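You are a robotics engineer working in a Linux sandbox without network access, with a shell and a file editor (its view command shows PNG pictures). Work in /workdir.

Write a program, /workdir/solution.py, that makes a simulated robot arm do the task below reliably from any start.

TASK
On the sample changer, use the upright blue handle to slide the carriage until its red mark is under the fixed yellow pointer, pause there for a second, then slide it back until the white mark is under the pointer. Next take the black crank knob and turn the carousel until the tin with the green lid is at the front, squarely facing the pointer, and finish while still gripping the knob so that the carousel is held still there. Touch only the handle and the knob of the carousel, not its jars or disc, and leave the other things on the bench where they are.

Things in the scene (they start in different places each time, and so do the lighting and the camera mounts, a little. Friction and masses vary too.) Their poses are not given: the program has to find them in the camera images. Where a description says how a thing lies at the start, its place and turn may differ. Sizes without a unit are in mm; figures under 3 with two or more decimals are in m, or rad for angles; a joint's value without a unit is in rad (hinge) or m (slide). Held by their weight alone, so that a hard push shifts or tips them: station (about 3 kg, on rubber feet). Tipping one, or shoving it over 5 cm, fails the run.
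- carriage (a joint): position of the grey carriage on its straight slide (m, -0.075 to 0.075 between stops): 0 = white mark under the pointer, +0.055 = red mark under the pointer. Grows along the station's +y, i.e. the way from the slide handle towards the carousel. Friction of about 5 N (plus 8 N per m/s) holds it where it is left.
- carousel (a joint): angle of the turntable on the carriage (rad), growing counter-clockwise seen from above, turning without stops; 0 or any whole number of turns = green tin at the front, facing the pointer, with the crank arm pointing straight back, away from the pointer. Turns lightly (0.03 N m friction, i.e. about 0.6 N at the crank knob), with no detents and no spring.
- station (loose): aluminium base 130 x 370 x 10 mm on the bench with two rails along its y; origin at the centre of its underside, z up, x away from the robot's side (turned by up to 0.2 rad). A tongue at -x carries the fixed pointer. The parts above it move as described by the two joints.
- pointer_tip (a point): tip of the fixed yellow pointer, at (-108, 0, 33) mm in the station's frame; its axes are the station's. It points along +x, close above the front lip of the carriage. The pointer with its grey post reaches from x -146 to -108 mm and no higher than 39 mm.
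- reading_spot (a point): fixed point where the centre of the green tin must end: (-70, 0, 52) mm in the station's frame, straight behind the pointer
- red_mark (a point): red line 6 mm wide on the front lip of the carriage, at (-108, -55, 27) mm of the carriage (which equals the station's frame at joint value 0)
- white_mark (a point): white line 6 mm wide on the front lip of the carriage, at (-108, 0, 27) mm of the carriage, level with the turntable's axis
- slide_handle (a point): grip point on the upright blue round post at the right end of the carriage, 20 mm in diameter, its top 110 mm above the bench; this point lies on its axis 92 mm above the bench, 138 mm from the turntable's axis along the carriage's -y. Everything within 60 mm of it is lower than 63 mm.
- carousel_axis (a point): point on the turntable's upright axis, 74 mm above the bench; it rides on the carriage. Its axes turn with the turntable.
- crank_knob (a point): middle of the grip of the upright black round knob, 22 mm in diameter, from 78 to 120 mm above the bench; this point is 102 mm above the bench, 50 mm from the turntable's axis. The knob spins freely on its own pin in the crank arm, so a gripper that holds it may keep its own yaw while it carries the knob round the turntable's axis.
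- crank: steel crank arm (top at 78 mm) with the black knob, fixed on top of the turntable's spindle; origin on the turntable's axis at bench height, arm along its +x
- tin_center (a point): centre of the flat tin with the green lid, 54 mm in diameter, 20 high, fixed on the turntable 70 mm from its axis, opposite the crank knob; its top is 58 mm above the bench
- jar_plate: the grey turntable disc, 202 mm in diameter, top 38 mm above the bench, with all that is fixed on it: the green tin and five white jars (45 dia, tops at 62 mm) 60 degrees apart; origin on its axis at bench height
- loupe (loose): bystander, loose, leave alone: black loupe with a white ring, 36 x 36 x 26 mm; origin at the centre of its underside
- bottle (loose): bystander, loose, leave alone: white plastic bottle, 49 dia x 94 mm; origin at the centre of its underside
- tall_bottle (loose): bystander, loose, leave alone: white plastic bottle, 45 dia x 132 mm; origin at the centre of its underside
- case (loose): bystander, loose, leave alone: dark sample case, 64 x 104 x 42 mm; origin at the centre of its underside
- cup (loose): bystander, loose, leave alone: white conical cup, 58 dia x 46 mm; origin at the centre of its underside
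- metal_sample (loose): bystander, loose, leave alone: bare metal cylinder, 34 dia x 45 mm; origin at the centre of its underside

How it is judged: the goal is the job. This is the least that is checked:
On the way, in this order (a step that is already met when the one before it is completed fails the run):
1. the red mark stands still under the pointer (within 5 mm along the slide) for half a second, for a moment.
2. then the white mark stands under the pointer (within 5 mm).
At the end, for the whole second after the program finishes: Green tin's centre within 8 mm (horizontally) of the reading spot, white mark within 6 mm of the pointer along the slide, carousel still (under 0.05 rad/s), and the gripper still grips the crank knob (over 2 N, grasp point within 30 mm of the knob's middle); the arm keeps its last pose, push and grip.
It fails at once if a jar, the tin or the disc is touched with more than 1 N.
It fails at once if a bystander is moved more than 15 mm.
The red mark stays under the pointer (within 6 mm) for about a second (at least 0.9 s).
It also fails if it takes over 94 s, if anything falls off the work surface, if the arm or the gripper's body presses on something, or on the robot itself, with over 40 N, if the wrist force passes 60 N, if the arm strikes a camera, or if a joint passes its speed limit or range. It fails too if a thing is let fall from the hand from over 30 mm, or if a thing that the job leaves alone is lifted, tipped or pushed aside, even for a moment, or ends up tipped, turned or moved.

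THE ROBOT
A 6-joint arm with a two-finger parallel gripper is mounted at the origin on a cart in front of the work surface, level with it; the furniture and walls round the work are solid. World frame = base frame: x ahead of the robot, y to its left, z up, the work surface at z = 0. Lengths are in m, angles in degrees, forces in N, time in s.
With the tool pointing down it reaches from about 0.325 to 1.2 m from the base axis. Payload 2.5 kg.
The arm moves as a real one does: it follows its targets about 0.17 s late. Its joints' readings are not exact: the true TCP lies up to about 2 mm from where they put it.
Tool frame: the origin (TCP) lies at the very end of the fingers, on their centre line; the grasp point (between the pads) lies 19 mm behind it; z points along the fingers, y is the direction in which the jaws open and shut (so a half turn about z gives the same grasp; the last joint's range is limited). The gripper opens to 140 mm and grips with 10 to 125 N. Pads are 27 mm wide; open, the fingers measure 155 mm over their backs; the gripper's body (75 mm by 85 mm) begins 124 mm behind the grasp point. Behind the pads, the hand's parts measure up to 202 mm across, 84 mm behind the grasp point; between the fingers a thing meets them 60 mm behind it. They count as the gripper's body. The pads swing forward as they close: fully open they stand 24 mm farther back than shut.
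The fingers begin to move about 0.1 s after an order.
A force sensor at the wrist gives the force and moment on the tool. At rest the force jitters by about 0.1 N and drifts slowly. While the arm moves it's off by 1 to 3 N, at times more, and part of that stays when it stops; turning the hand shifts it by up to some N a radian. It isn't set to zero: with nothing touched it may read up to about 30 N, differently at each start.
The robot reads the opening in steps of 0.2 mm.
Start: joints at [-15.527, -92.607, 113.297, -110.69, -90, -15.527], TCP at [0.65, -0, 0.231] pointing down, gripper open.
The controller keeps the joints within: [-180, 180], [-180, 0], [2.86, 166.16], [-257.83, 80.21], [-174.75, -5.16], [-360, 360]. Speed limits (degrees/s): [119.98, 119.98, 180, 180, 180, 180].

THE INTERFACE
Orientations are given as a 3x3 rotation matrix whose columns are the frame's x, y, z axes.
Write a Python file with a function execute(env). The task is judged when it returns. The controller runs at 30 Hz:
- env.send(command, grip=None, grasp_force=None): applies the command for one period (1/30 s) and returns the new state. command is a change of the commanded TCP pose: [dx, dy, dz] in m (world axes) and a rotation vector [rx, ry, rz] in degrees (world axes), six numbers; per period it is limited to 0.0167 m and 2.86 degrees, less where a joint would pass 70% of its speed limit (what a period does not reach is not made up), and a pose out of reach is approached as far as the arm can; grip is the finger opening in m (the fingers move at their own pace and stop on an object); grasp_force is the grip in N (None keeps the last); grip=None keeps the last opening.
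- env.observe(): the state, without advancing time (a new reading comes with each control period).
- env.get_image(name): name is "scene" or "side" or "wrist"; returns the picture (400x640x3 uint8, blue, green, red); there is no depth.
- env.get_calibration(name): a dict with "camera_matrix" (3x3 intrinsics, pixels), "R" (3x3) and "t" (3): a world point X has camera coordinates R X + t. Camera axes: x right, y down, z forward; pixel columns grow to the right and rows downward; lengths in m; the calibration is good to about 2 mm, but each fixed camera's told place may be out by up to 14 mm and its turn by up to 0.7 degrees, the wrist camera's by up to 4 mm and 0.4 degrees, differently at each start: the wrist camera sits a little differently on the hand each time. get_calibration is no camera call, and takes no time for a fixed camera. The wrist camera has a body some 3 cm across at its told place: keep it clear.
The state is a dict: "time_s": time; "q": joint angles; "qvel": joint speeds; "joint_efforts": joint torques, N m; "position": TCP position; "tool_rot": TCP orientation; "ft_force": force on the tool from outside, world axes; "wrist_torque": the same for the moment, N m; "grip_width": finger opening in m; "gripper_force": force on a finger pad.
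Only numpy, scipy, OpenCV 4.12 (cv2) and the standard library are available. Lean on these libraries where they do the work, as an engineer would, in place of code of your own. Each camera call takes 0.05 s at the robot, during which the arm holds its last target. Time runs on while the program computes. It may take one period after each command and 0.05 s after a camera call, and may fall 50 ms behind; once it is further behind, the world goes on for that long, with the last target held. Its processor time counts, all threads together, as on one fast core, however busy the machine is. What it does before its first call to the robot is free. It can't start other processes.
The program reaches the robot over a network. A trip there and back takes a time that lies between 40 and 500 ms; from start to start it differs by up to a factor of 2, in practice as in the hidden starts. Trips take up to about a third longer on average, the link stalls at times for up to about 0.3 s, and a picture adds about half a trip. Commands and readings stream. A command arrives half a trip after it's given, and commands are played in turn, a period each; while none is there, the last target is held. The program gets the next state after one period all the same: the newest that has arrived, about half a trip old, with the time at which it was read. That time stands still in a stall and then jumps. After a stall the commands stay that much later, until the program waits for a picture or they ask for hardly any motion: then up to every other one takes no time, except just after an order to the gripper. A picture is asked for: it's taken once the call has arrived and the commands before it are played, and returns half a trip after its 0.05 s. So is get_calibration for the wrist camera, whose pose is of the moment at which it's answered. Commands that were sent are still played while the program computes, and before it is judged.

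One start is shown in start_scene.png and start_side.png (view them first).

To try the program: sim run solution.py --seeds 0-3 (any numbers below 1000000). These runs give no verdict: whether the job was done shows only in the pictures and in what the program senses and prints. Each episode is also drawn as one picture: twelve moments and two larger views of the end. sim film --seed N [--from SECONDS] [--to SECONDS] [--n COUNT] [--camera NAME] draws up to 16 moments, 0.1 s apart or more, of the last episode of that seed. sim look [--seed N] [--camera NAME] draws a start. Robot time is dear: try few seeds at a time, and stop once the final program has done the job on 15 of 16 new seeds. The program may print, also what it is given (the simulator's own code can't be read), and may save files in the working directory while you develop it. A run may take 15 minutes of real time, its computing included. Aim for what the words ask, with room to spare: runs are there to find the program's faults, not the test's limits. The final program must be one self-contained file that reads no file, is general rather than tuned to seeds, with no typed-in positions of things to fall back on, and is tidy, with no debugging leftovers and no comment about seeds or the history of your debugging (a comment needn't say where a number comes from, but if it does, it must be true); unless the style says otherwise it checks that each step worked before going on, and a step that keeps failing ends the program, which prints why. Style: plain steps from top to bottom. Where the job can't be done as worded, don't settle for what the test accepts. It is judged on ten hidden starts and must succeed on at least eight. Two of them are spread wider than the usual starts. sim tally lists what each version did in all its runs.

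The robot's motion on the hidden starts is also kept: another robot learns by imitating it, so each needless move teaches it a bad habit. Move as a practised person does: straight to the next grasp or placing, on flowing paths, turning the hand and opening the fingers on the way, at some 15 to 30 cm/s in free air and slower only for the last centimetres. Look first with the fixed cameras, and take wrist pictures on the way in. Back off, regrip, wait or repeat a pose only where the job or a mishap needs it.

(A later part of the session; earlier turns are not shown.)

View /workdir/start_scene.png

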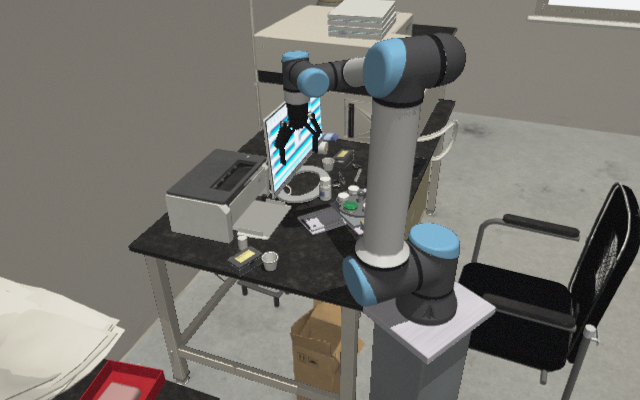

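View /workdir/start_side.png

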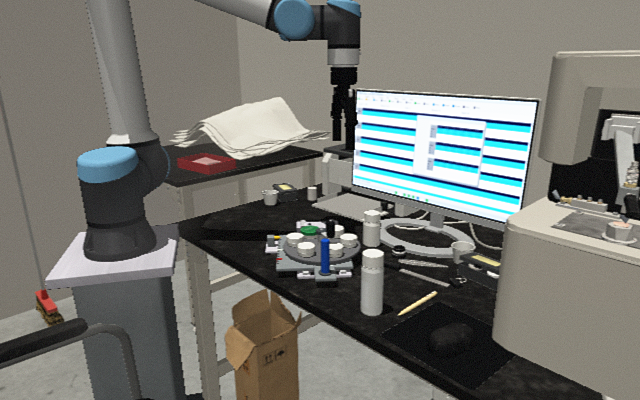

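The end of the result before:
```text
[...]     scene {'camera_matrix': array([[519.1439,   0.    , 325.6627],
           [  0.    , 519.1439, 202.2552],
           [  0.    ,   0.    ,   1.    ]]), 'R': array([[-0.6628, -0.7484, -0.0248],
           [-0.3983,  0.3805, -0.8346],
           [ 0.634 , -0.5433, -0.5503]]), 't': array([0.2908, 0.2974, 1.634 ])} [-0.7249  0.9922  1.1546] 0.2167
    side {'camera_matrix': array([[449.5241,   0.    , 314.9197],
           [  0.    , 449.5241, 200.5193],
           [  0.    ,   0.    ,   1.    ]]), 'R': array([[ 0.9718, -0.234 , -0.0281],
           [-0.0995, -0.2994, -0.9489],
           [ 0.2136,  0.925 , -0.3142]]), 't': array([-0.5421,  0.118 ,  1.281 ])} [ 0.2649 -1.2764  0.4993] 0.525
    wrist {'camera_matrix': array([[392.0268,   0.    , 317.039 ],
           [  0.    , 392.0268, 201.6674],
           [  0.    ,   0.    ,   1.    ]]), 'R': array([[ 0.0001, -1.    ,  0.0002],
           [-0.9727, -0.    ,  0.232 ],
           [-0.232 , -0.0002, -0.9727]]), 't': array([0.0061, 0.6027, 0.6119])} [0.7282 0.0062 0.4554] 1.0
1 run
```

```bash
cd /workdir; cat > p1.py <<'E'
import numpy as np,cv2,pickle,time
np.set_printoptions(precision=4,suppress=True)
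def back(c,uv,z):
    o=-c['R'].T@c['t'];d=c['R'].T@np.linalg.solve(c['camera_matrix'],[*uv,1.]);return o+d*(z-o[2])/d[2]
def execute(env):
    D={}
    for n in ("scene","side"):
        D[n]=(env.get_image(n),env.get_calibration(n))
    im,c=D['side']
    m=cv2.inRange(cv2.cvtColor(cv2.GaussianBlur(im,(3,3),0),cv2.COLOR_BGR2HSV),(103,140,35),(122,255,255))
    n,l,st,ce=cv2.connectedComponentsWithStats(m)
    k=max([i for i in range(1,n) if st[i,3]>2*st[i,2]],key=lambda i:st[i,4])
    h=back(c,(ce[k,0],st[k,1]+1),.11);print(st[k],h)
    p=env.observe()['position'];g=np.array([h[0]-.025,h[1]+.09,.19])
    assert .35<g[0]<.62 and -.35<g[1]<0
    u=np.linspace(0,1,45);s=3*u**2-2*u**3
    for d in np.diff(s): S=env.send([*(g-p)*d,0,0,0])
    for i in range(16):
        S=env.send([0]*6);print(S['time_s'],(S['position']-g)*1000,S['ft_force'])
    D['over']=(env.get_image('wrist'),env.get_calibration('wrist'))
    pickle.dump(D,open('d/o_%d.pkl'%(abs(c['t'][0])*1e5),'wb'))
E
sim run p1.py --seeds 0-3 | awk 'NR<24 || !/^ +[0-9]\./'; python3 -c "
import cv2,numpy as np,pickle,glob
F=sorted(glob.glob('d/o_*'));print(F)
I=[cv2.resize(pickle.load(open(f,'rb'))['over'][0],None,fx=1.5,fy=1.5,interpolation=cv2.INTER_CUBIC) for f in F]
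cv2.imwrite('m.png',np.vstack([np.hstack(I[k:k+2]) for k in (0,2)]))"
```

View /workdir/m.png

```text
seed 0: ran (4.38 s)
  peaks (forces smoothed over 0.04 s; joint_speed as a share of its limit): {'wrist_N': 1.08, 'joint_speed': 0.26}
  printed:
    [310 225   9  34 257] [ 0.4822 -0.315   0.11  ]
    2.025 [23.0413 26.0792  5.0131] [  4.0982   7.1958 -13.1767]
    2.0583 [18.9656 21.4428  4.1163] [  3.5614   7.1007 -12.6712]
    2.0917 [15.2582 17.2777  3.2531] [  3.3899   7.1025 -12.9325]
    2.125 [11.9791 13.5102  2.5761] [  2.6197   7.1363 -12.6126]
    2.1583 [ 9.1058 10.288   1.9447] [  2.6352   6.9974 -13.2196]
    2.1917 [6.7181 7.5415 1.4284] [  2.727    6.9196 -13.01  ]
    2.225 [4.8038 5.3861 1.0266] [  2.7184   6.6757 -12.6486]
    2.2583 [3.3649 3.7453 0.6986] [  3.554    7.2436 -12.3938]
    2.2917 [2.3133 2.6026 0.4577] [  3.66     7.4661 -12.6944]
    2.325 [1.5827 1.7432 0.3437] [  3.6259   7.627  -12.6282]
    2.3583 [1.0972 1.1868 0.264 ] [  3.5357   7.5052 -13.0234]
    2.3917 [0.7058 0.8147 0.1537] [  3.6227   7.3    -13.1159]
    2.425 [0.4705 0.5568 0.094 ] [  3.7176   7.5949 -12.9909]
    2.4583 [0.3437 0.366  0.0908] [  3.8326   7.5997 -12.8975]
    2.4917 [0.2334 0.2793 0.0658] [  3.6893   7.5371 -12.9305]
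    2.525 [0.1778 0.1837 0.0423] [  3.7215   7.5215 -12.8406]
seed 1: ran (4.4 s)
  peaks (forces smoothed over 0.04 s; joint_speed as a share of its limit): {'wrist_N': 1.01, 'joint_speed': 0.23}
  printed:
    [332 219   8  32 231] [ 0.5433 -0.3316  0.11  ]
seed 2: ran (4.74 s)
  peaks (forces smoothed over 0.04 s; joint_speed as a share of its limit): {'wrist_N': 0.94, 'joint_speed': 0.22}
  printed:
    [315 232   9  33 252] [ 0.519  -0.2943  0.11  ]
seed 3: ran (4.77 s)
  peaks (forces smoothed over 0.04 s; joint_speed as a share of its limit): {'wrist_N': 0.97, 'joint_speed': 0.23}
  printed:
    [318 219   8  32 198] [ 0.5193 -0.3038  0.11  ]
seed 0 drawn, picture: /workdir/pics/film_5_0.png
seed 1 drawn, picture: /workdir/pics/film_5_1.png
seed 2 drawn, picture: /workdir/pics/film_5_2.png
seed 3 drawn, picture: /workdir/pics/film_5_3.png
4 run
['d/o_54210.pkl', 'd/o_55297.pkl', 'd/o_55973.pkl', 'd/o_56214.pkl']
```

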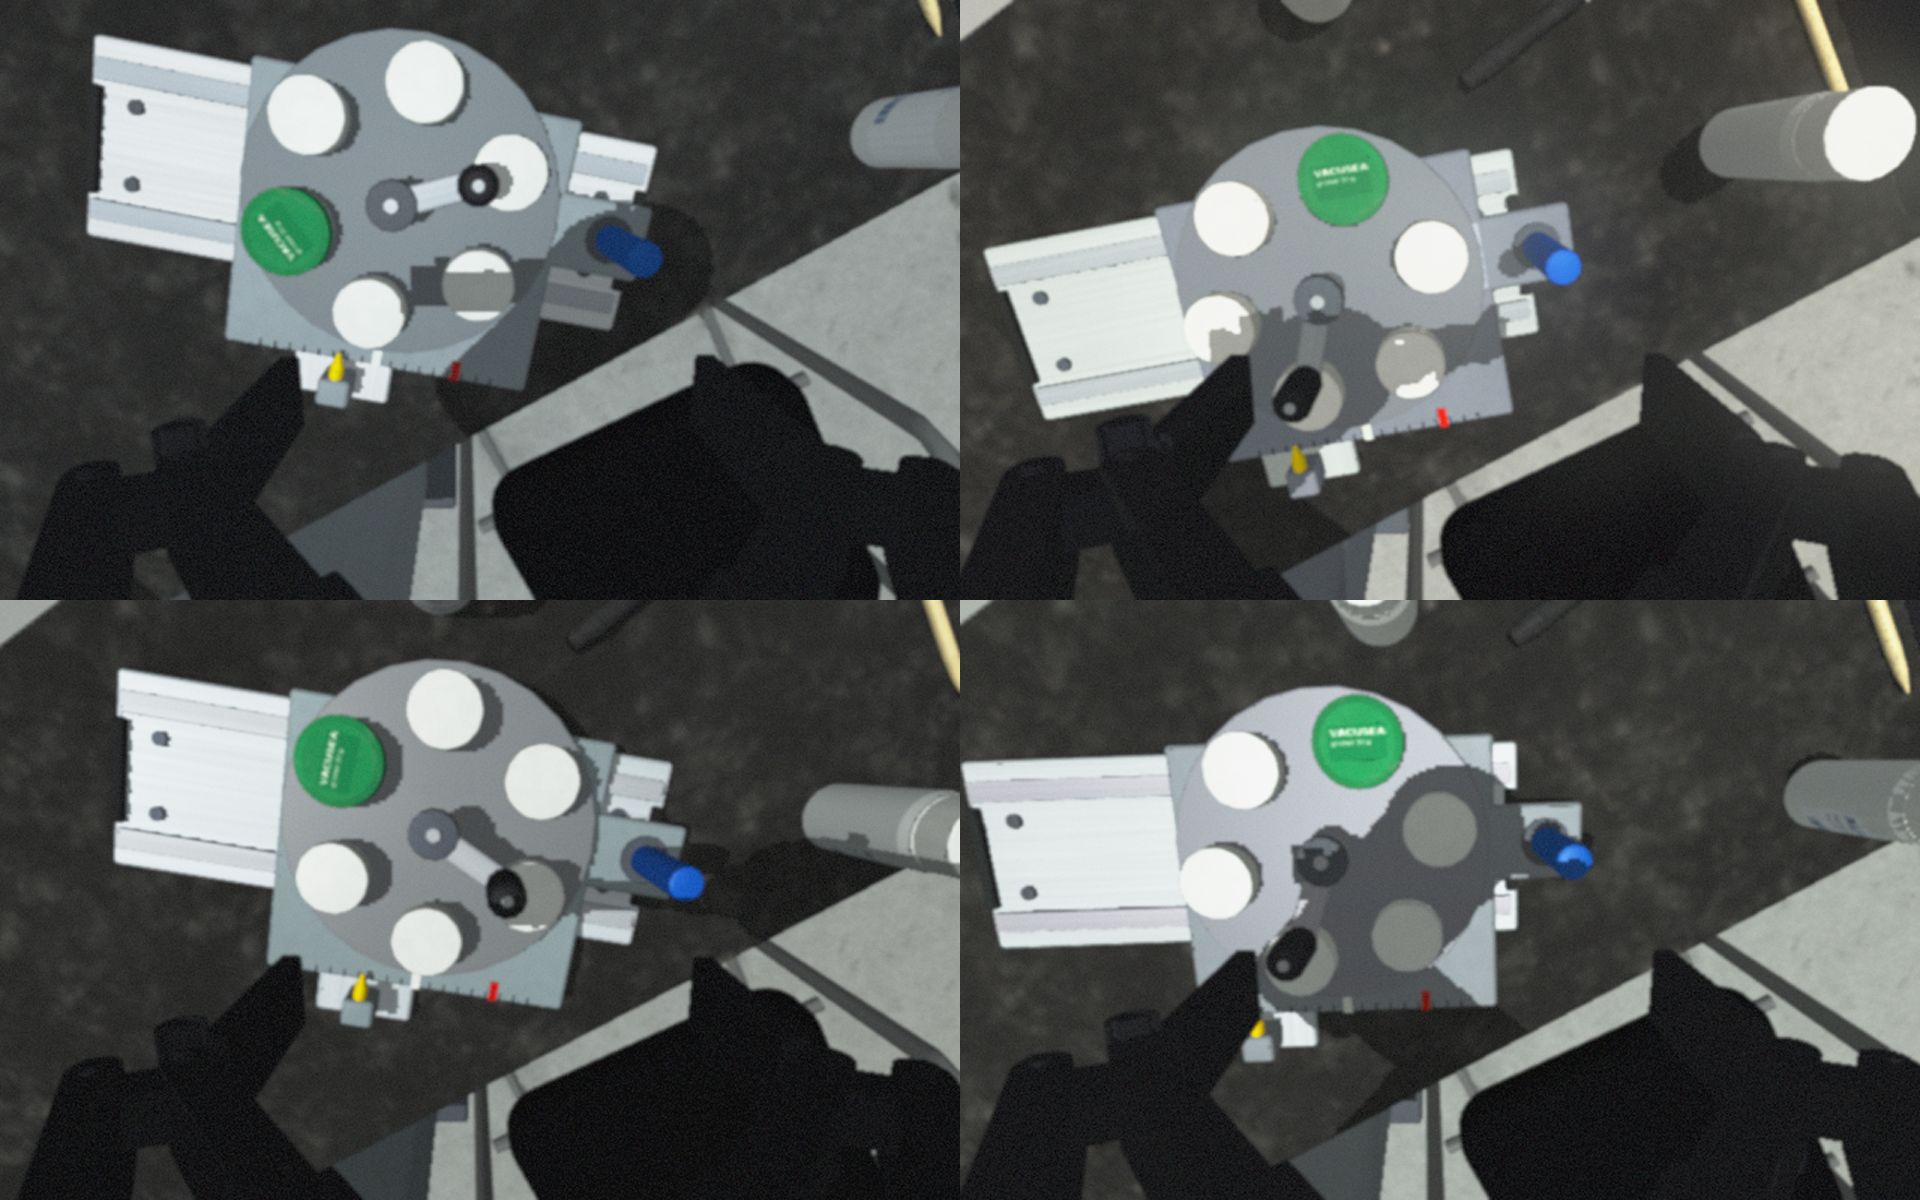

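```bash
cd /workdir; cat > t1.py <<'E'
import numpy as np,cv2,pickle,glob
from scipy.optimize import least_squares
from scipy.ndimage import map_coordinates
np.set_printoptions(precision=2,suppress=True)
def back(c,uv,z):
    uv=np.atleast_2d(uv);o=-c['R'].T@c['t'];d=np.c_[uv,np.ones(len(uv))]@np.linalg.inv(c['camera_matrix']).T@c['R'];return (o+d*(z-o[2])/d[:,2:])
def proj(c,X):
    p=(X@c['R'].T+c['t'])@c['camera_matrix'].T;return p[...,:2]/p[...,2:]
out=[]
for f in sorted(glob.glob('d/o_*')):
    im,c=pickle.load(open(f,'rb'))['over']
    hsv=cv2.cvtColor(cv2.GaussianBlur(im,(3,3),0),cv2.COLOR_BGR2HSV);row=[]
    for name,h,dh,s,z in (('g',72,16,100,.058),('b',110,10,130,.11),('r',0,10,120,.027),('y',26,8,150,.033)):
        m=((abs((hsv[...,0].astype(int)-h+90)%180-90)<=dh)&(hsv[...,1]>s)&(hsv[...,2]>40)).astype(np.uint8)
        n,l,st,ce=cv2.connectedComponentsWithStats(m);k=1+st[1:,4].argmax()
        print(f,name,sorted(st[1:,4])[::-1][:3],np.median(hsv[l==k],0),back(c,ce[k],z)*1000)
        x,y=ce[k];cr=cv2.getRectSubPix(im,(80,80),(round(x),round(y)));mm=cv2.getRectSubPix(m*255,(80,80),(round(x),round(y)))
        cr=cv2.resize(cr,None,fx=4,fy=4,interpolation=cv2.INTER_CUBIC);mm=cv2.resize(mm,None,fx=4,fy=4)
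        cv2.drawContours(cr,cv2.findContours((mm>127).astype(np.uint8),0,1)[0],-1,(255,0,255),1);row.append(cr)
    out.append(np.hstack(row))
cv2.imwrite('m.png',np.vstack(out))
E
python3 t1.py
```

View /workdir/m.png

```text
d/o_54210.pkl g [np.int32(2650)] [ 73. 175. 146.] [[ 495.42 -104.34   58.  ]]
d/o_54210.pkl b [np.int32(1011)] [108. 203. 102.] [[ 490.56 -299.    110.  ]]
d/o_54210.pkl r [np.int32(64)] [  1.  175.5 112. ] [[ 393.18 -204.08   27.  ]]
d/o_54210.pkl y [np.int32(130)] [ 28. 238. 215.] [[ 398.18 -123.26   33.  ]]
d/o_55297.pkl g [np.int32(2593)] [ 71. 148. 163.] [[ 586.7  -180.07   58.  ]]
d/o_55297.pkl b [np.int32(601)] [108. 183. 226.] [[ 545.68 -300.11  110.  ]]
d/o_55297.pkl r [np.int32(80)] [  1.  183.5 230. ] [[ 419.67 -240.3    27.  ]]
d/o_55297.pkl y [np.int32(119)] [ 26. 233. 167.] [[ 389.97 -137.26   33.  ]]
d/o_55973.pkl g [np.int32(2762)] [ 73. 178. 145.] [[ 573.21 -118.17   58.  ]]
d/o_55973.pkl b [np.int32(1091)] [109. 210. 117.] [[ 515.22 -299.8   110.  ]]
d/o_55973.pkl r [np.int32(71)] [  1. 182. 187.] [[ 414.7  -209.78   27.  ]]
d/o_55973.pkl y [np.int32(121)] [ 27. 240. 210.] [[ 419.68 -118.05   33.  ]]
d/o_56214.pkl g [np.int32(2749)] [ 72. 177. 173.] [[ 584.32 -161.99   58.  ]]
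d/o_56214.pkl b [np.int32(885)] [108. 194. 102.] [[ 526.65 -273.58  110.  ]]
d/o_56214.pkl r [np.int32(66)] [  1.  173.  107.5] [[ 408.74 -200.31   27.  ]]
d/o_56214.pkl y [np.int32(85)] [ 26. 232. 181.] [[391.08 -82.36  33.  ]]
```

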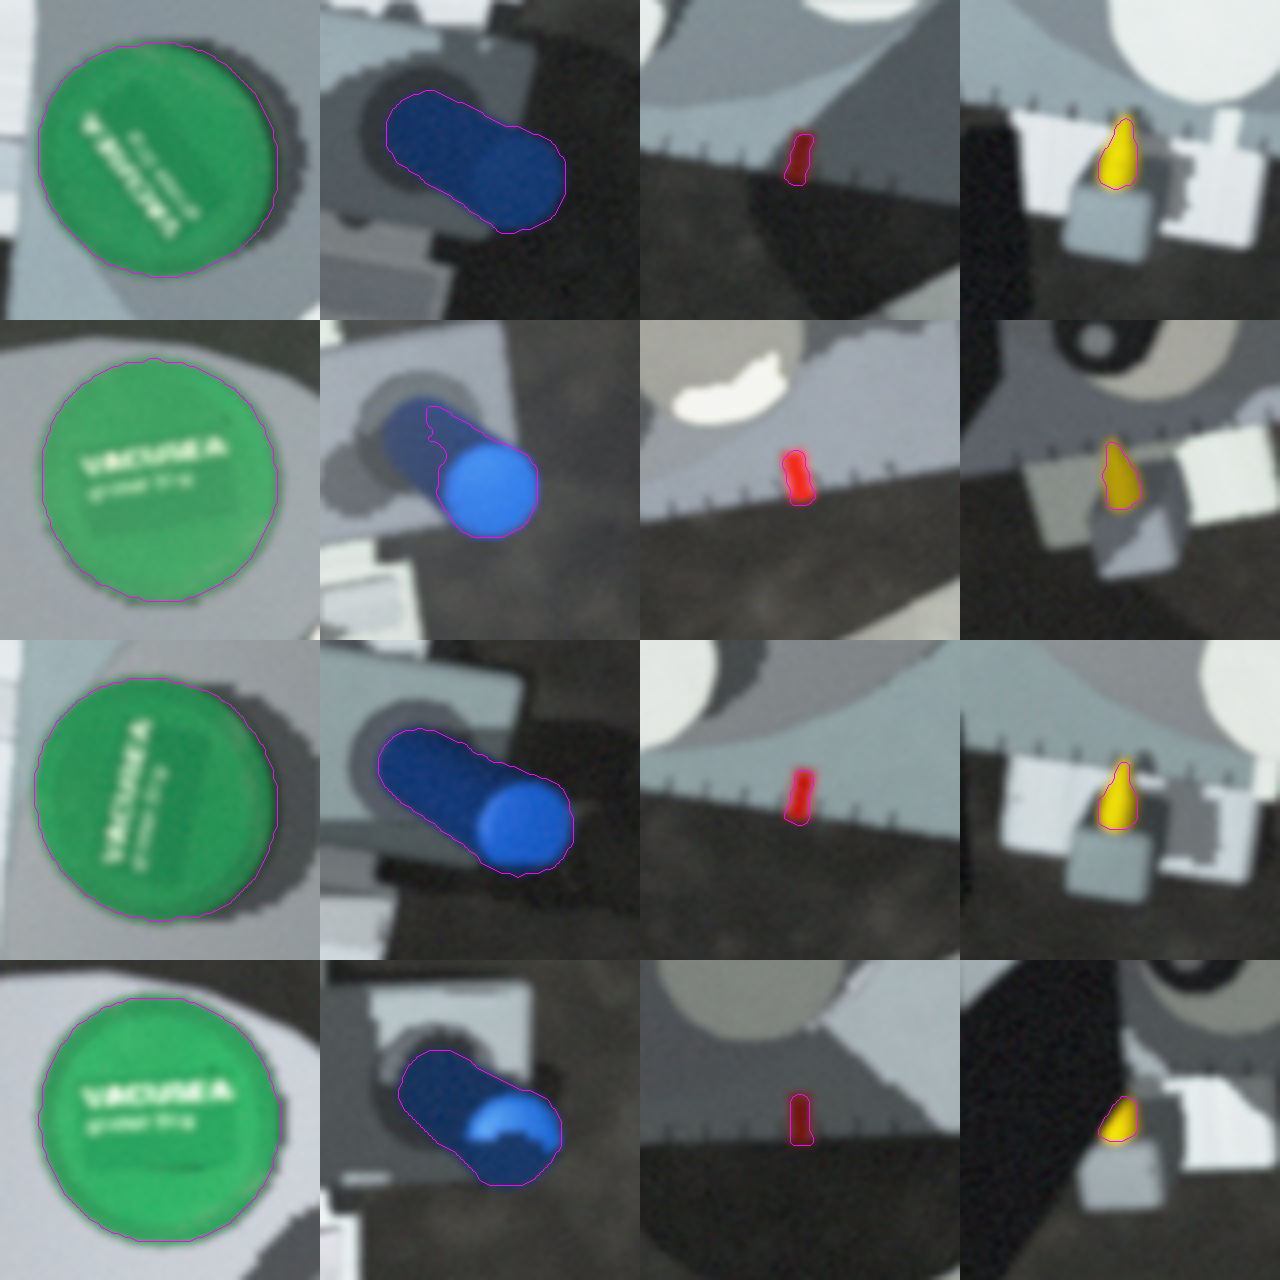

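```bash
cd /workdir; cat > vision.txt <<'E'
"""Sample changer: slide to the red mark and back to the white one, then crank the green tin to the front."""
from dataclasses import dataclass

import cv2
import numpy as np
from scipy.interpolate import BPoly
from scipy.ndimage import map_coordinates
from scipy.optimize import least_squares

# The changer (m). Points in the plane are relative to the turntable's axis at slide position 0.
RED_SLIDE, WHITE_SLIDE = 0.055, 0.0
RED_MARK, MARK_Z = np.array([-0.108, -0.055]), 0.027
POINTER_MIDDLE, POINTER_Z = np.array([-0.119, 0.0]), 0.033
HANDLE, HANDLE_TOP, HANDLE_RADIUS = np.array([0.0, -0.138]), 0.110, 0.010
CRANK_LENGTH, KNOB_TOP, KNOB_RADIUS = 0.050, 0.120, 0.011
LID_CIRCLE = 0.070
TIN_TOP, TIN_RADIUS = 0.058, 0.027
JAR_TOP, JAR_RADIUS = 0.062, 0.0225

# Colours: OpenCV hue, its tolerance, least saturation.
GREEN, BLUE, RED, YELLOW = (72, 14, 80), (110, 9, 105), (0, 10, 95), (27, 8, 140)


class Failure(Exception):
    """A step did not work, so the job cannot go on."""


def turned(vector, angle):
    c, s = np.cos(angle), np.sin(angle)
    return np.array([[c, -s], [s, c]]) @ vector


def heading(angle):
    return np.stack([np.cos(angle), np.sin(angle)], axis=-1)


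def wrapped(angle):
    return (angle + np.pi) % (2 * np.pi) - np.pi


def at_height(xy, z):
    return np.insert(xy, 2, z, axis=-1)


# ---------------------------------------------------------------- seeing

@dataclass
class Changer:
    """The changer's pose in the world, as the wrist camera sees it."""
    axis: np.ndarray    # turntable's axis
    yaw: float          # direction of the station's x
    crank: float        # direction of the crank arm

    @property
    def along(self):
        return heading(self.yaw + np.pi / 2)

    @property
    def handle(self):
        return self.axis + turned(HANDLE, self.yaw)

    @property
    def red_mark(self):
        return self.axis + turned(RED_MARK, self.yaw)

    @property
    def knob(self):
        return self.axis + CRANK_LENGTH * heading(self.crank)


class Picture:
    def __init__(self, env, camera):
        self.image = cv2.GaussianBlur(env.get_image(camera), (3, 3), 0)
        calibration = env.get_calibration(camera)
        self.K, self.R, self.t = (np.asarray(calibration[k]) for k in ("camera_matrix", "R", "t"))
        self.eye = -self.R.T @ self.t

    def project(self, points):
        p = (points @ self.R.T + self.t) @ self.K.T
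        return p[..., :2] / p[..., 2:]

    def on_plane(self, pixels, z):
        """World x, y of the pixels, given their height."""
        rays = at_height(np.asarray(pixels, float), 1.0) @ np.linalg.inv(self.K).T @ self.R
        return self.eye[:2] + rays[..., :2] * ((z - self.eye[2]) / rays[..., 2])[..., None]

    def blobs(self, colour, least_area):
        """The pixels of each patch of the colour, largest patch first."""
        hue, tolerance, saturation = colour
        h, s, v = cv2.split(cv2.cvtColor(self.image, cv2.COLOR_BGR2HSV).astype(np.int16))
        mask = (abs((h - hue + 90) % 180 - 90) <= tolerance) & (s > saturation) & (v > 40)
        count, labels, stats, _ = cv2.connectedComponentsWithStats(mask.astype(np.uint8))
        large = [i for i in range(1, count) if stats[i, cv2.CC_STAT_AREA] >= least_area]
        return sorted((np.argwhere(labels == i)[:, ::-1] for i in large), key=len, reverse=True)

    def spot(self, colour, z, expected, reach):
        """Centre of the coloured patch nearest to the expected place; None if none is within reach."""
        spots = [self.on_plane(blob, z).mean(axis=0) for blob in self.blobs(colour, 25)]
        spots = [p for p in spots if np.linalg.norm(p - expected) < reach]
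        return min(spots, key=lambda p: np.linalg.norm(p - expected), default=None)

    def top_centre(self, blob, z, radius):
        """Centre of an upright cylinder's top: its far outline belongs to the top alone."""
        points = self.on_plane(blob, z)
        middle = points.mean(axis=0)
        away = (middle - self.eye[:2]) / np.linalg.norm(middle - self.eye[:2])
        return middle + away * (((points - middle) @ away).max() - radius)

    def rim(self, channel, centre, z, radius, reach):
        """Pixels near an expected circle at which the channel drops sharply outwards."""
        spokes = heading(np.linspace(0, 2 * np.pi, 48, endpoint=False))
        spokes = spokes[spokes @ (self.eye[:2] - centre) < radius + 0.02]    # no side wall in view
        step = 0.00025
        radii = np.arange(radius - reach, radius + reach, step)
        pixels = self.project(at_height(centre + spokes[:, None] * radii[:, None], z))
        values = map_coordinates(channel, [pixels[..., 1], pixels[..., 0]], order=1, cval=np.nan)
        drop = np.nan_to_num(values[:, :-8] - values[:, 8:])
        rows, best = np.arange(len(spokes)), drop.argmax(axis=1)
        sharp = (drop[rows, best] > 8) & (best > 0) & (best < drop.shape[1] - 1)
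        return pixels[rows, best + 4][sharp]


def fit_lids(picture, axis, crank):
    """Refine the turntable's axis and angle on the rims of its six lids.

    Also returns the error in the camera's height and the number of rim points that agree.
    """
    blue, green, red = cv2.split(picture.image.astype(np.float32))
    channels = [red, red, red, green - (red + blue) / 2, red, red]
    is_tin = np.arange(6) == 3
    tops, radii = np.where(is_tin, TIN_TOP, JAR_TOP), np.where(is_tin, TIN_RADIUS, JAR_RADIUS)

    def centres(p):
        return p[:2] + LID_CIRCLE * heading(p[2] + np.arange(6) * np.pi / 3)

    def misfit(p, pixels, lid):
        points = picture.on_plane(pixels, tops[lid] + p[3])
        return np.linalg.norm(points - centres(p)[lid], axis=1) - radii[lid]

    p = np.array([*axis, crank, 0.0])
    for reach in (0.010, 0.005, 0.003):
        rims = [picture.rim(*lid, reach) for lid in zip(channels, centres(p), tops + p[3], radii)]
        lid = np.repeat(np.arange(6), [len(rim) for rim in rims])
        if len(lid) < 10:
            return axis, crank, 0.0, 0
        fit = least_squares(misfit, p, args=(np.vstack(rims), lid), loss="cauchy", f_scale=reach / 8,
                            x_scale=[1, 1, 15, 5], max_nfev=20)
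        p = fit.x
    return p[:2], p[2], p[3], int(np.sum(abs(fit.fun) < 0.0008))
E
cat > t2.py <<'E'
exec(open('vision.txt').read())
import pickle,glob,time
np.set_printoptions(precision=2,suppress=True)
class E:
    def __init__(s,x): s.x=x
    def get_image(s,n): return s.x[0]
    def get_calibration(s,n): return s.x[1]
for f in sorted(glob.glob('d/o_*')):
    P=Picture(E(pickle.load(open(f,'rb'))['over']),'w');t=time.time()
    h=P.top_centre(P.blobs(BLUE,100)[0],HANDLE_TOP,HANDLE_RADIUS);g=P.top_centre(P.blobs(GREEN,100)[0],TIN_TOP,TIN_RADIUS)
    r=P.spot(RED,MARK_Z,h,.2);a=lambda v:np.arctan2(v[1],v[0])
    yaw=a(r-h)-a(RED_MARK-HANDLE);ax=h-turned(HANDLE,yaw);cr=a(ax-g)
    A,C,dz,n=fit_lids(P,ax,cr)
    h=P.top_centre(P.blobs(BLUE,100)[0],HANDLE_TOP+dz,HANDLE_RADIUS);r=P.spot(RED,MARK_Z+dz,h,.2);y=P.spot(YELLOW,POINTER_Z+dz,r,.2)
    Y=a(h-A)+np.pi/2
    print(A*1e3,(A-ax)*1e3,np.degrees([C,C-cr,Y,Y-yaw]),round(dz*1e3,1),n,'h',turned(h-A,-Y)*1e3,'r',turned(r-A,-Y)*1e3,'y',turned(y-A,-Y)*1e3,time.time()-t)
E
python3 t2.py
```

```text
[ 511.89 -170.58] [1.13 0.5 ] [-75.49   1.27 -10.82  -0.53] -2.2 176 h [   0.   -139.47] r [-111.34  -55.24] y [-121.42   25.47] 0.05717897415161133
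[ 517.71 -166.17] [0.94 0.21] [169.08   0.34  10.61  -0.58] -1.8 167 h [   0.   -138.39] r [-110.88  -54.74] y [-121.06   52.51] 0.03360438346862793
[ 531.84 -173.42] [ 0.85 -0.3 ] [-125.68    1.68   -9.48   -0.64] -4.3 184 h [   0.   -139.67] r [-111.24  -55.51] y [-121.51   36.72] 0.04208230972290039
[ 516.96 -141.3 ] [ 1.53 -0.03] [163.32   0.25   2.28  -0.75] -1.4 174 h [  -0.   -138.26] r [-111.52  -54.69] y [-124.08   64.47] 0.03324747085571289
```

```bash
cd /workdir; sed -i 's/np.array(\[-0.108, -0.055\]), 0.027/np.array([-0.111, -0.055]), 0.027    # middle of the line/; s/-0.119, 0.0/-0.121, 0.0/' vision.txt
cat > motion.txt <<'E'


def direction(vector):
    return np.arctan2(vector[1], vector[0])


def find_roughly(env):
    picture = Picture(env, "side")
    for blob in picture.blobs(BLUE, 60):
        left, top, width, height = cv2.boundingRect(blob.astype(np.int32))
        if height > 2 * width:
            return picture.on_plane([left + width / 2, top + 1], HANDLE_TOP) - HANDLE


def survey(picture):
    handle = picture.top_centre(picture.blobs(BLUE, 150)[0], HANDLE_TOP, HANDLE_RADIUS)
    tin = picture.top_centre(picture.blobs(GREEN, 500)[0], TIN_TOP, TIN_RADIUS)
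    red = picture.spot(RED, MARK_Z, handle + RED_MARK - HANDLE, 0.06)
    yaw = direction(red - handle) - direction(RED_MARK - HANDLE)
    axis = handle - turned(HANDLE, yaw)
    axis, crank, dz, support = fit_lids(picture, axis, direction(axis - tin))
    handle = picture.top_centre(picture.blobs(BLUE, 150)[0], HANDLE_TOP + dz, HANDLE_RADIUS)
    changer = Changer(axis, direction(handle - axis) + np.pi / 2, crank)
    pointer = picture.spot(YELLOW, POINTER_Z + dz, axis + turned(POINTER_MIDDLE, yaw), 0.09)
    return changer, pointer


class Arm:
    def __init__(self, env):
        self.env = env
        self.state = env.observe()
        self.position = np.array(self.state["position"])
        self.yaw = direction(self.state["tool_rot"][:, 0])

    def step(self, position, yaw, grip=None):
        self.state = self.env.send([*(position - self.position), 0, 0, np.degrees(yaw - self.yaw)], grip=grip, grasp_force=25)
        self.position, self.yaw = position, yaw

    def hold(self, seconds, grip=None):
        for _ in range(round(seconds * 30)):
            self.step(self.position, self.yaw, grip)

    def follow(self, path, speed, yaw=None, grip=None):
        run = np.r_[0, np.cumsum(np.linalg.norm(np.diff(path, axis=0), axis=1))]
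        seconds = max(1.875 * run[-1] / speed, np.sqrt(5.8 * run[-1] / 0.8), 0.3)
        u = np.linspace(0, 1, round(seconds * 30) + 1)[1:]
        y0 = self.yaw
        yaw = y0 if yaw is None else yaw
        for s in u**3 * (10 - 15 * u + 6 * u**2):
            self.step(np.array([np.interp(s * run[-1], run, c) for c in path.T]), y0 + (yaw - y0) * s, grip)

    def move(self, *points, speed=0.3, **kw):
        self.follow(BPoly(np.array([self.position, *points])[:, None], [0, 1])(np.linspace(0, 1, 200)), speed, **kw)


def execute(env):
    arm = Arm(env)
    def report(tag, axis, crank):
        P = Picture(env, "wrist")
        A, C, dz, n = fit_lids(P, axis, crank)
        y = P.spot(YELLOW, POINTER_Z + dz, pointer, .02); r = P.spot(RED, MARK_Z + dz, A + turned(RED_MARK, c.yaw), .02)
        L = lambda v: np.round(turned(v, -c.yaw) * 1e3, 1)
        print(tag, arm.state['time_s'], 'w', arm.state['grip_width'], arm.state['gripper_force'], 'dA', L(A - axis), 'ang', round(np.degrees(wrapped(C - c.yaw)), 1), round(dz * 1e3, 1), n, 'q', L(A - pointer),
              'dptr', None if y is None else L(y - pointer), 'red', None if r is None else L(r - A), 'F', arm.state['ft_force'].round(1))
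        return A, C
    arm.move(at_height(find_roughly(env) - [0.025, 0], 0.19))
    arm.hold(0.25)
    c, pointer = survey(Picture(env, "wrist"))
    print(c, (c.axis - pointer) @ c.along, arm.state['ft_force'])
    arm.move(at_height(c.handle, 0.19), at_height(c.handle, 0.17), at_height(c.handle, 0.076), yaw=c.yaw, grip=0.055)
    arm.hold(0.7, grip=0)
    c.axis, c.crank = report('grasp', c.axis, c.crank)
    for goal in (RED_SLIDE, WHITE_SLIDE):
        d = c.along * (goal - (c.axis - pointer) @ c.along)
        arm.move(arm.position + at_height(d, 0), speed=0.15)
        arm.hold(0.3)
        c.axis, c.crank = report('slide', c.axis + d, c.crank)
        if goal: arm.hold(0.8)
    bias = arm.position[:2] - c.handle
    print('bias', bias)
    arm.hold(0.4, grip=0.055)
    k = c.knob + bias
    arm.move(at_height(arm.position[:2], 0.15), at_height(arm.position[:2], 0.16), at_height(k, 0.16), at_height(k, 0.15), at_height(k, 0.087))
    arm.hold(0.7, grip=0)
    c.axis, c.crank = report('knob', c.axis, c.crank)
    ang = c.crank + np.linspace(0, wrapped(c.yaw - c.crank), 200)
    arm.follow(arm.position + at_height(CRANK_LENGTH * (heading(ang) - heading(c.crank)), 0), 0.12)
    arm.hold(0.3)
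    report('end', c.axis, c.yaw)
E
cat > dev.txt <<'E'


_execute = execute
def execute(env):
    import pickle
    L = {'s': [], 'im': [], 'c': []}
    class W:
        def observe(s): return env.observe()
        def send(s, *a, **k):
            r = env.send(*a, **k); L['s'].append(r); return r
        def get_image(s, n):
            r = env.get_image(n); L['im'].append(r); return r
        def get_calibration(s, n):
            r = env.get_calibration(n); L['c'].append(r); return r
    try: _execute(W())
    finally:
        f = 'd/r_%d.pkl' % (abs(env.get_calibration('side')['t'][0]) * 1e5); print(f); pickle.dump(L, open(f, 'wb'))
E
cat vision.txt motion.txt dev.txt > p2.py; sim run p2.py --seeds 0-1; python3 -c "
import cv2,numpy as np,pickle,glob
I=sum([pickle.load(open(f,'rb'))['im'][1:7] for f in sorted(glob.glob('d/r_*'))],[])
cv2.imwrite('m.png',np.vstack([np.hstack(I[k:k+3]) for k in range(0,len(I)-2,3)]))"
```

View /workdir/m.png

```text
seed 0: ran (15.07 s)
  peaks (forces smoothed over 0.04 s; joint_speed as a share of its limit): {'wrist_N': 12.52, 'joint_speed': 0.25}
  printed:
    Changer(axis=array([ 0.51214636, -0.1708291 ]), yaw=np.float64(-0.18790207500629474), crank=np.float64(-1.3168148926338765)) -0.02533080474968695 [  3.46637352   7.68801867 -13.12233229]
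    grasp 4.7 w 0.018549 26.17995947599411 dA [-1.  -1.3] ang -64.8 0.7 102 q [120.5 -26.7] dptr [-2.5  0.1] red None F [ 0.3 10.5 -4.3]
    slide 6.5167 w 0.018549 25.48905187868513 dA [ 0.6 -0.9] ang -64.8 1.3 100 q [121.   54.1] dptr None red None F [  5.8   2.  -13.3]
    slide 8.7583 w 0.018549 26.22669517993927 dA [-0.4  1. ] ang -64.8 1.0 99 q [120.6   1. ] dptr [ 1.7 -0.1] red None F [ 2.8 12.7 -3.7]
    bias [0.00100093 0.00101436]
    knob 11.5583 w 0.020381 25.1026865926616 dA [0.3 0.6] ang -64.1 -1.0 128 q [121.    1.7] dptr None red [-110.3  -55. ] F [ 2.  12.9 -1.8]
    end 13.2083 w 0.020381 24.747166578745237 dA [ 0.1 -0.1] ang -0.7 -1.4 95 q [121.1   1.6] dptr None red None F [ 5.7  6.7 -7.7]
    d/r_54210.pkl
seed 1: ran (16.78 s)
  peaks (forces smoothed over 0.04 s; joint_speed as a share of its limit): {'wrist_N': 14.85, 'joint_speed': 0.24}
  printed:
    Changer(axis=array([ 0.51792832, -0.16638835]), yaw=np.float64(0.1851140960074027), crank=np.float64(2.951898950933714)) -0.05228312423388278 [ 0.9067938  -7.25219923 -3.31059355]
    grasp 4.4 w 0.018549 26.36988401412964 dA [-1.3  2.1] ang 158.4 -0.9 107 q [119.8 -50.2] dptr [-1.9  0.5] red None F [-3.8 -4.8  8.5]
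    slide 6.4917 w 0.018549 25.828552341554314 dA [ 0.8 -0.7] ang 158.4 -0.5 100 q [120.6  54.3] dptr None red None F [  7.3 -10.9  -2. ]
    slide 8.7417 w 0.018549 26.637303829193115 dA [-0.4  0.7] ang 158.4 -0.5 98 q [120.2   0.7] dptr None red None F [-0.6 -3.   8.4]
    bias [ 0.00123692 -0.00185508]
    knob 11.9333 w 0.020381 24.984496648015693 dA [1.1 0.7] ang 159.1 -2.3 182 q [121.3   1.4] dptr [-1.6  0.9] red None F [-4.3 -5.5  6.2]
    end 14.9 w 0.020381 24.9283894493335 dA [-0.4 -1. ] ang 1.3 -1.8 84 q [121.    0.5] dptr None red None F [-5.5 -7.8  4.8]
    d/r_55297.pkl
seed 0 drawn, picture: /workdir/pics/film_7_0.png
seed 1 drawn, picture: /workdir/pics/film_7_1.png
2 run
```

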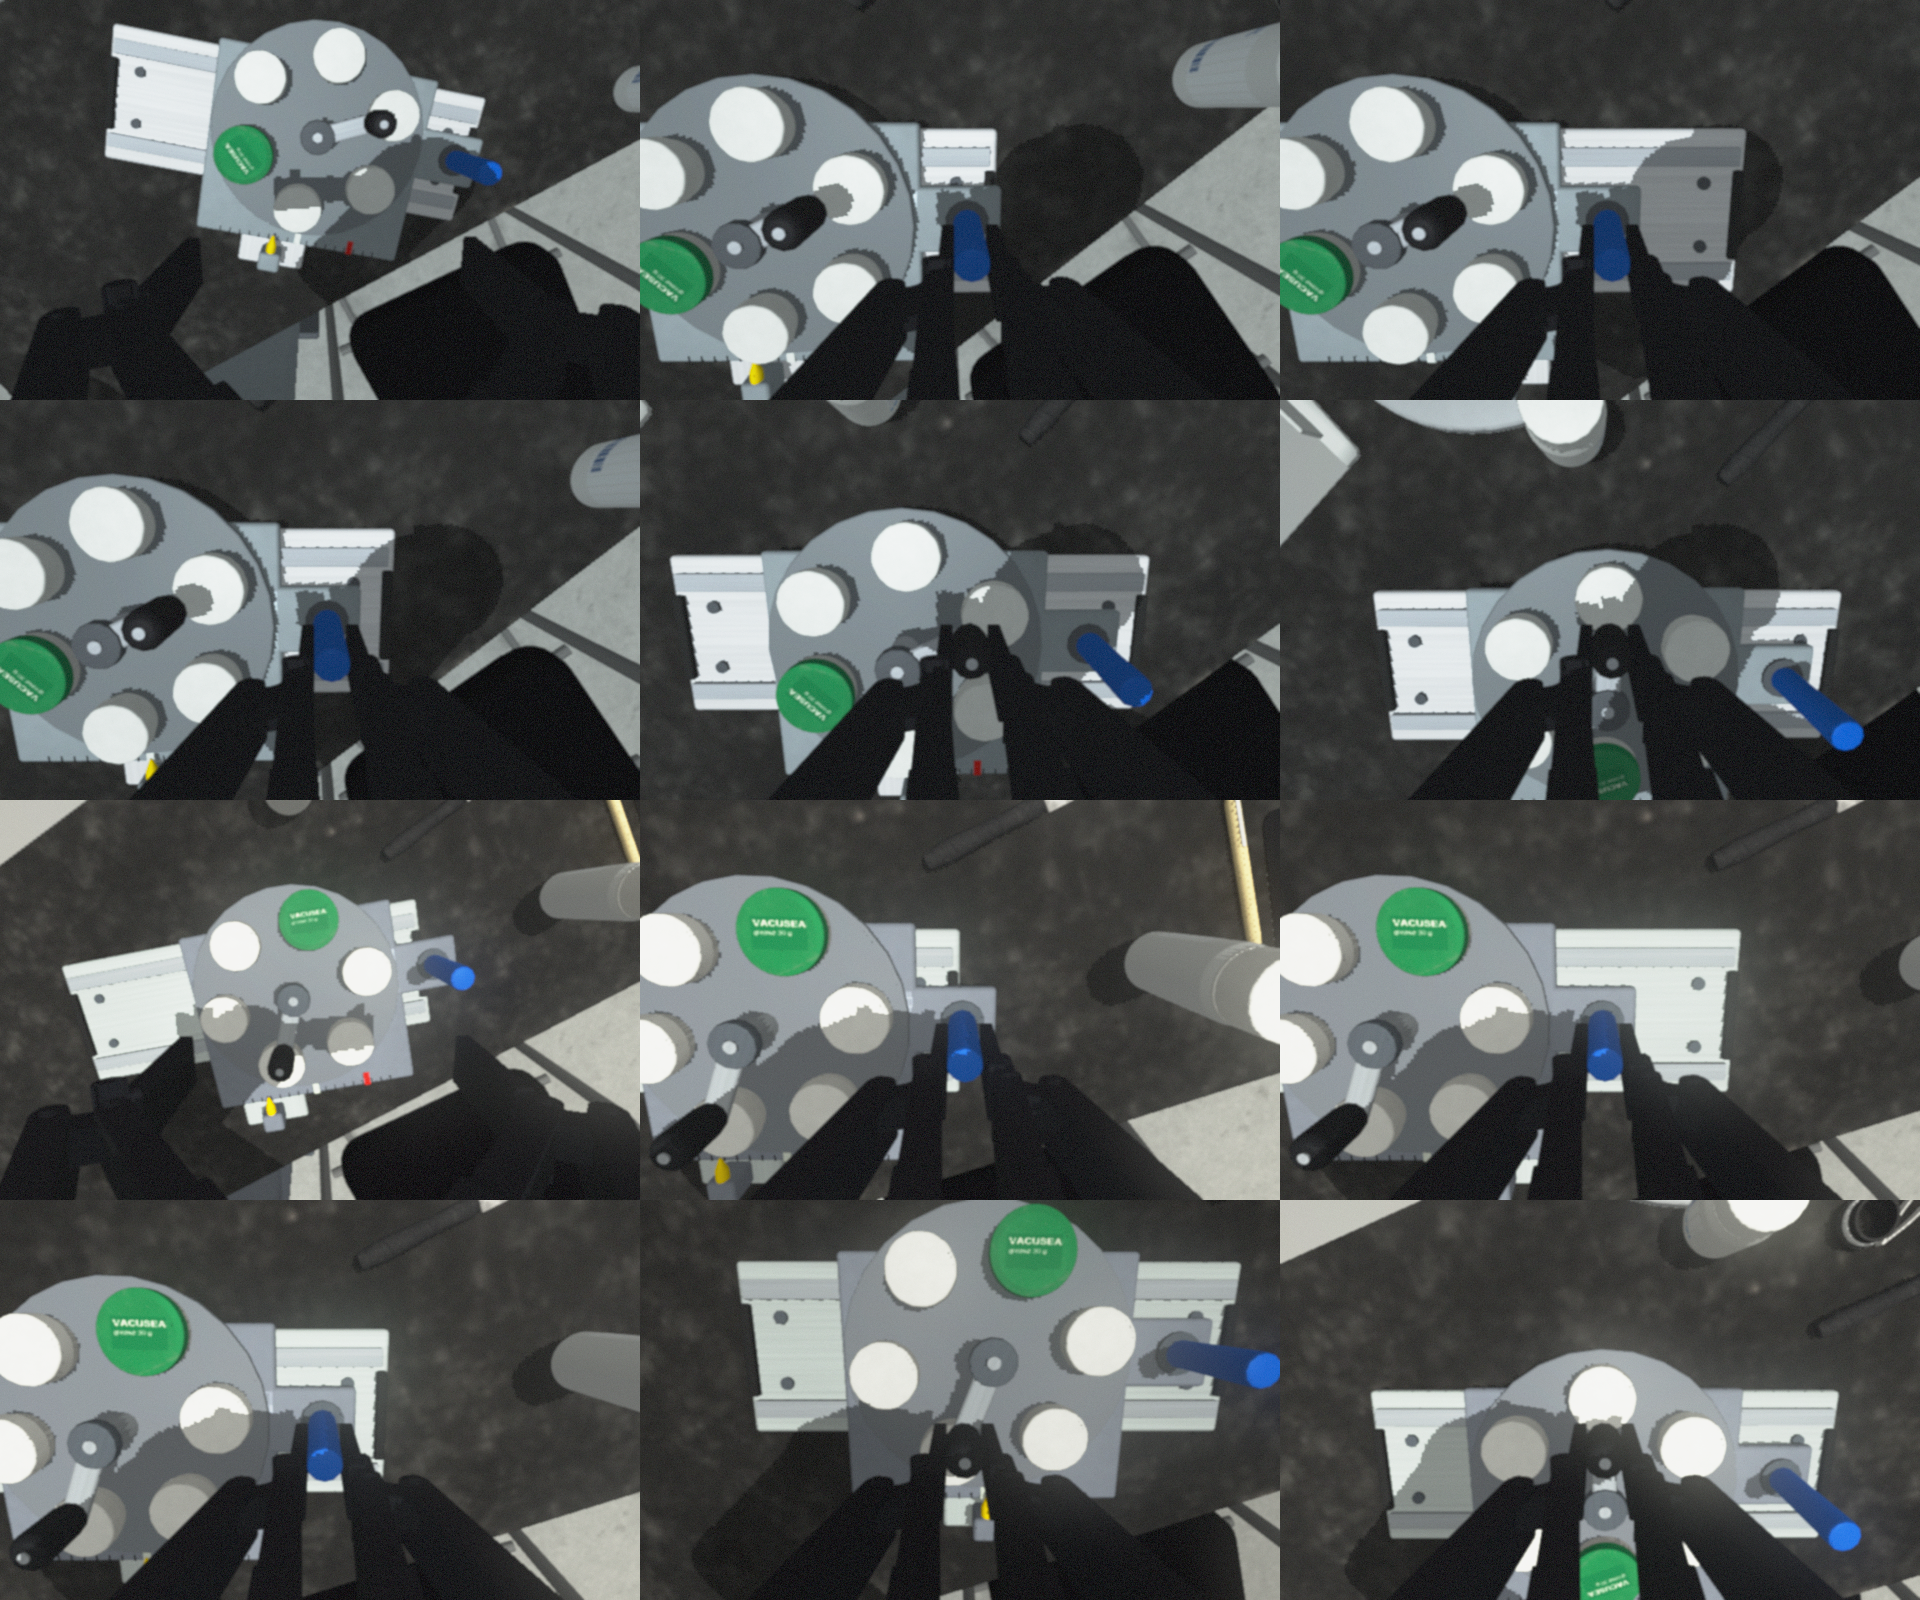

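```bash
cd /workdir; python3 -c "
import pickle,numpy as np
np.set_printoptions(precision=1,suppress=True)
S=pickle.load(open('d/r_55297.pkl','rb'))['s']
for s in S[55::4]: print('%.2f'%s['time_s'],s['position']*1e3,s['ft_force']-S[0]['ft_force'],'%.1f %.1f'%(s['grip_width']*1e3,s['gripper_force']))"
```

```text
2.57 [ 518.7 -193.7  190. ] [-0.   0.1 -0.1] 139.9 0.0
2.71 [ 518.7 -193.7  190. ] [0.  0.1 0.1] 139.9 0.0
2.84 [ 518.8 -194.2  190. ] [ 0.1  0.5 -0.3] 119.8 0.0
2.98 [ 520.  -199.4  190. ] [-0.9  1.1 -0.3] 86.3 0.0
3.11 [ 523.5 -214.4  189.6] [ 0.2  0.4 -0. ] 55.6 0.0
3.24 [ 529.7 -240.5  187.4] [-0.1  1.5 -0.6] 55.0 0.0
3.38 [ 537.3 -272.2  176.4] [ 0.1 -1.6  1.2] 55.0 0.0
3.51 [ 541.8 -293.   148.7] [-1.  -1.2  0.9] 55.0 0.0
3.64 [ 543.1 -300.1  117.1] [ 1.2 -0.6 -2.4] 55.0 0.0
3.77 [ 543.2 -301.5   93.2] [ 0.6  0.6 -1. ] 55.0 0.0
3.91 [ 543.1 -301.8   80.8] [-0.6  0.3 -1. ] 55.0 0.0
4.04 [ 543.2 -301.9   76.9] [ 0.1  0.5 -0.2] 43.1 0.0
4.17 [ 543.4 -302.3   76.5] [-4.   1.5 11.4] 18.5 26.4
4.31 [ 543.5 -302.4   76.5] [-4.7  2.2 11.6] 18.5 26.4
4.93 [ 543.5 -302.4   76.5] [-5.   2.4 11.9] 18.5 26.4
5.06 [ 543.5 -302.4   76.6] [-4.9  2.4 12. ] 18.5 26.4
5.20 [ 543.5 -302.3   76.5] [-4.8  2.  11.6] 18.5 26.4
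5.33 [ 543.4 -301.8   76.7] [-1.8 -6.3  4.4] 18.5 26.0
5.47 [ 542.6 -297.4   76.7] [-1.1 -6.5  4.5] 18.5 26.1
5.60 [ 540.8 -287.5   76.7] [-0.3 -6.2  3.6] 18.5 26.0
5.73 [ 538.  -272.3   76.6] [-0.2 -5.7  2.6] 18.5 26.0
5.86 [ 534.9 -255.1   76.6] [ 1.3 -6.2  2.6] 18.5 25.9
6.00 [ 531.3 -235.    76.6] [ 1.6 -6.1  2.5] 18.5 25.9
6.13 [ 528.4 -219.2   76.7] [ 4.5 -3.9  2.2] 18.5 25.9
6.27 [ 526.4 -207.8   76.7] [ 5.2 -3.5  2.5] 18.5 25.9
6.40 [ 525.3 -201.8   76.7] [ 5.9 -2.9  2. ] 18.5 25.8
7.02 [ 524.8 -199.3   76.7] [ 6.4 -3.8  1.7] 18.5 25.8
7.15 [ 524.8 -199.3   76.7] [ 6.4 -3.8  1.7] 18.5 25.8
7.28 [ 524.8 -199.3   76.7] [ 6.5 -3.8  1.6] 18.5 25.8
7.42 [ 524.8 -199.3   76.7] [ 6.3 -3.8  1.6] 18.5 25.8
7.55 [ 524.8 -199.2   76.7] [ 6.4 -3.8  1.6] 18.5 25.8
7.68 [ 524.8 -199.3   76.7] [ 6.4 -3.8  1.7] 18.5 25.8
7.82 [ 524.8 -199.3   76.7] [ 6.4 -3.8  1.7] 18.5 25.8
7.95 [ 524.8 -199.3   76.7] [ 6.4 -3.8  1.6] 18.5 25.8
8.08 [ 524.8 -199.4   76.7] [ 5.8 -2.3  2.7] 18.5 25.9
8.22 [ 525.2 -201.7   76.6] [ 1.8  8.  10.6] 18.5 26.6
8.35 [ 527.2 -212.7   76.5] [-0.6  7.5 11.7] 18.5 26.6
8.48 [ 530.3 -229.6   76.5] [-0.9  5.7 10.1] 18.5 26.6
8.62 [ 532.9 -243.7   76.6] [-1.7  4.8 11.1] 18.5 26.6
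8.74 [ 534.  -249.9   76.6] [-1.8  4.1 11.8] 18.5 26.6
9.37 [ 534.4 -252.1   76.6] [-1.8  5.  12.2] 18.5 26.7
9.50 [ 534.3 -252.1   76.5] [-1.8  5.1 12.1] 18.5 26.7
9.63 [ 534. -252.   76.] [0.2 0.4 0.2] 49.2 0.0
9.77 [ 534. -252.   76.] [0.3 0.3 0.3] 55.0 0.0
9.90 [ 533.9 -252.    76. ] [0.2 0.3 0.2] 55.0 0.0
10.03 [ 533.9 -251.9   76.7] [ 0.4  0.2 -0.3] 55.0 0.0
10.16 [ 533.8 -251.8   80.9] [ 0.1  0.1 -0.2] 55.0 0.0
10.29 [ 533.6 -251.5   93. ] [ 1.6 -0.9 -0.4] 55.0 0.0
10.43 [ 531.5 -247.2  115.2] [ 0.9 -1.3  1. ] 55.0 0.0
10.56 [ 523.8 -231.5  135.5] [ 0.7 -2.2 -0.1] 55.0 0.0
10.70 [ 508.1 -200.5  148.2] [ 0.2 -0.8  1.9] 55.0 0.0
10.83 [ 490.7 -166.5  150.2] [-1.6  2.2  1.7] 55.0 0.0
10.97 [ 474.8 -135.4  142.7] [-0.3  1.6  2.9] 55.0 0.0
11.10 [ 464.6 -115.9  124.7] [-0.8  1.2  0.8] 55.0 0.0
11.23 [ 460.7 -108.9  105.5] [ 0.   1.3 -0.1] 55.0 0.0
11.37 [ 459.6 -107.1   93.3] [ 0.5  0.6 -0.1] 55.0 0.0
11.50 [ 459.4 -106.8   88.5] [ 0.2  0.1 -0.3] 55.0 0.0
11.62 [ 459.4 -106.8   87.3] [ 0.2  0.1 -0. ] 28.4 0.0
11.77 [ 459.5 -106.9   87.3] [-5.   1.5  9. ] 20.4 24.9
11.90 [ 459.5 -106.9   87.3] [-5.4  1.7  9.6] 20.4 25.0
12.53 [ 459.5 -106.9   87.3] [-5.5  1.6  9.7] 20.4 25.0
12.67 [ 459.5 -106.9   87.2] [-5.5  1.7  9.7] 20.4 25.0
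12.80 [ 459.5 -106.9   87.3] [-5.6  0.8  9.4] 20.4 25.0
12.93 [ 459.7 -106.2   87.3] [-5.5  0.5  9.4] 20.4 25.0
13.07 [ 460.3 -103.6   87.3] [-6.1  0.6  9.8] 20.4 25.0
13.19 [461.7 -99.2  87.3] [-6.9  1.6 10.8] 20.4 25.1
13.33 [465.1 -92.   87.2] [-7.3  3.3 12.1] 20.4 25.2
13.47 [471.2 -83.4  87.2] [-6.7  3.4 10.8] 20.4 25.1
13.60 [481.  -75.1  87.2] [-4.6  4.   8.3] 20.4 24.9
13.73 [494.1 -68.9  87.2] [-2.5  5.2  6.5] 20.4 24.8
13.87 [509.2 -66.8  87.2] [-0.4  4.4  4.2] 20.4 24.6
14.00 [524.2 -69.3  87.2] [0.1 2.8 3. ] 20.4 24.5
14.13 [537.  -75.8  87.2] [-0.   1.   2.8] 20.4 24.5
14.27 [546.4 -84.2  87.2] [-1.6 -0.8  4. ] 20.4 24.6
14.40 [552.3 -92.5  87.2] [-3.2 -0.9  5.8] 20.4 24.7
14.53 [555.3 -99.   87.2] [-5.1 -0.8  6.7] 20.4 24.8
14.67 [ 557.  -103.8   87.2] [-5.8 -1.   7.7] 20.4 24.9
14.80 [ 557.5 -105.9   87.2] [-6.4 -0.8  8.1] 20.4 24.9
```

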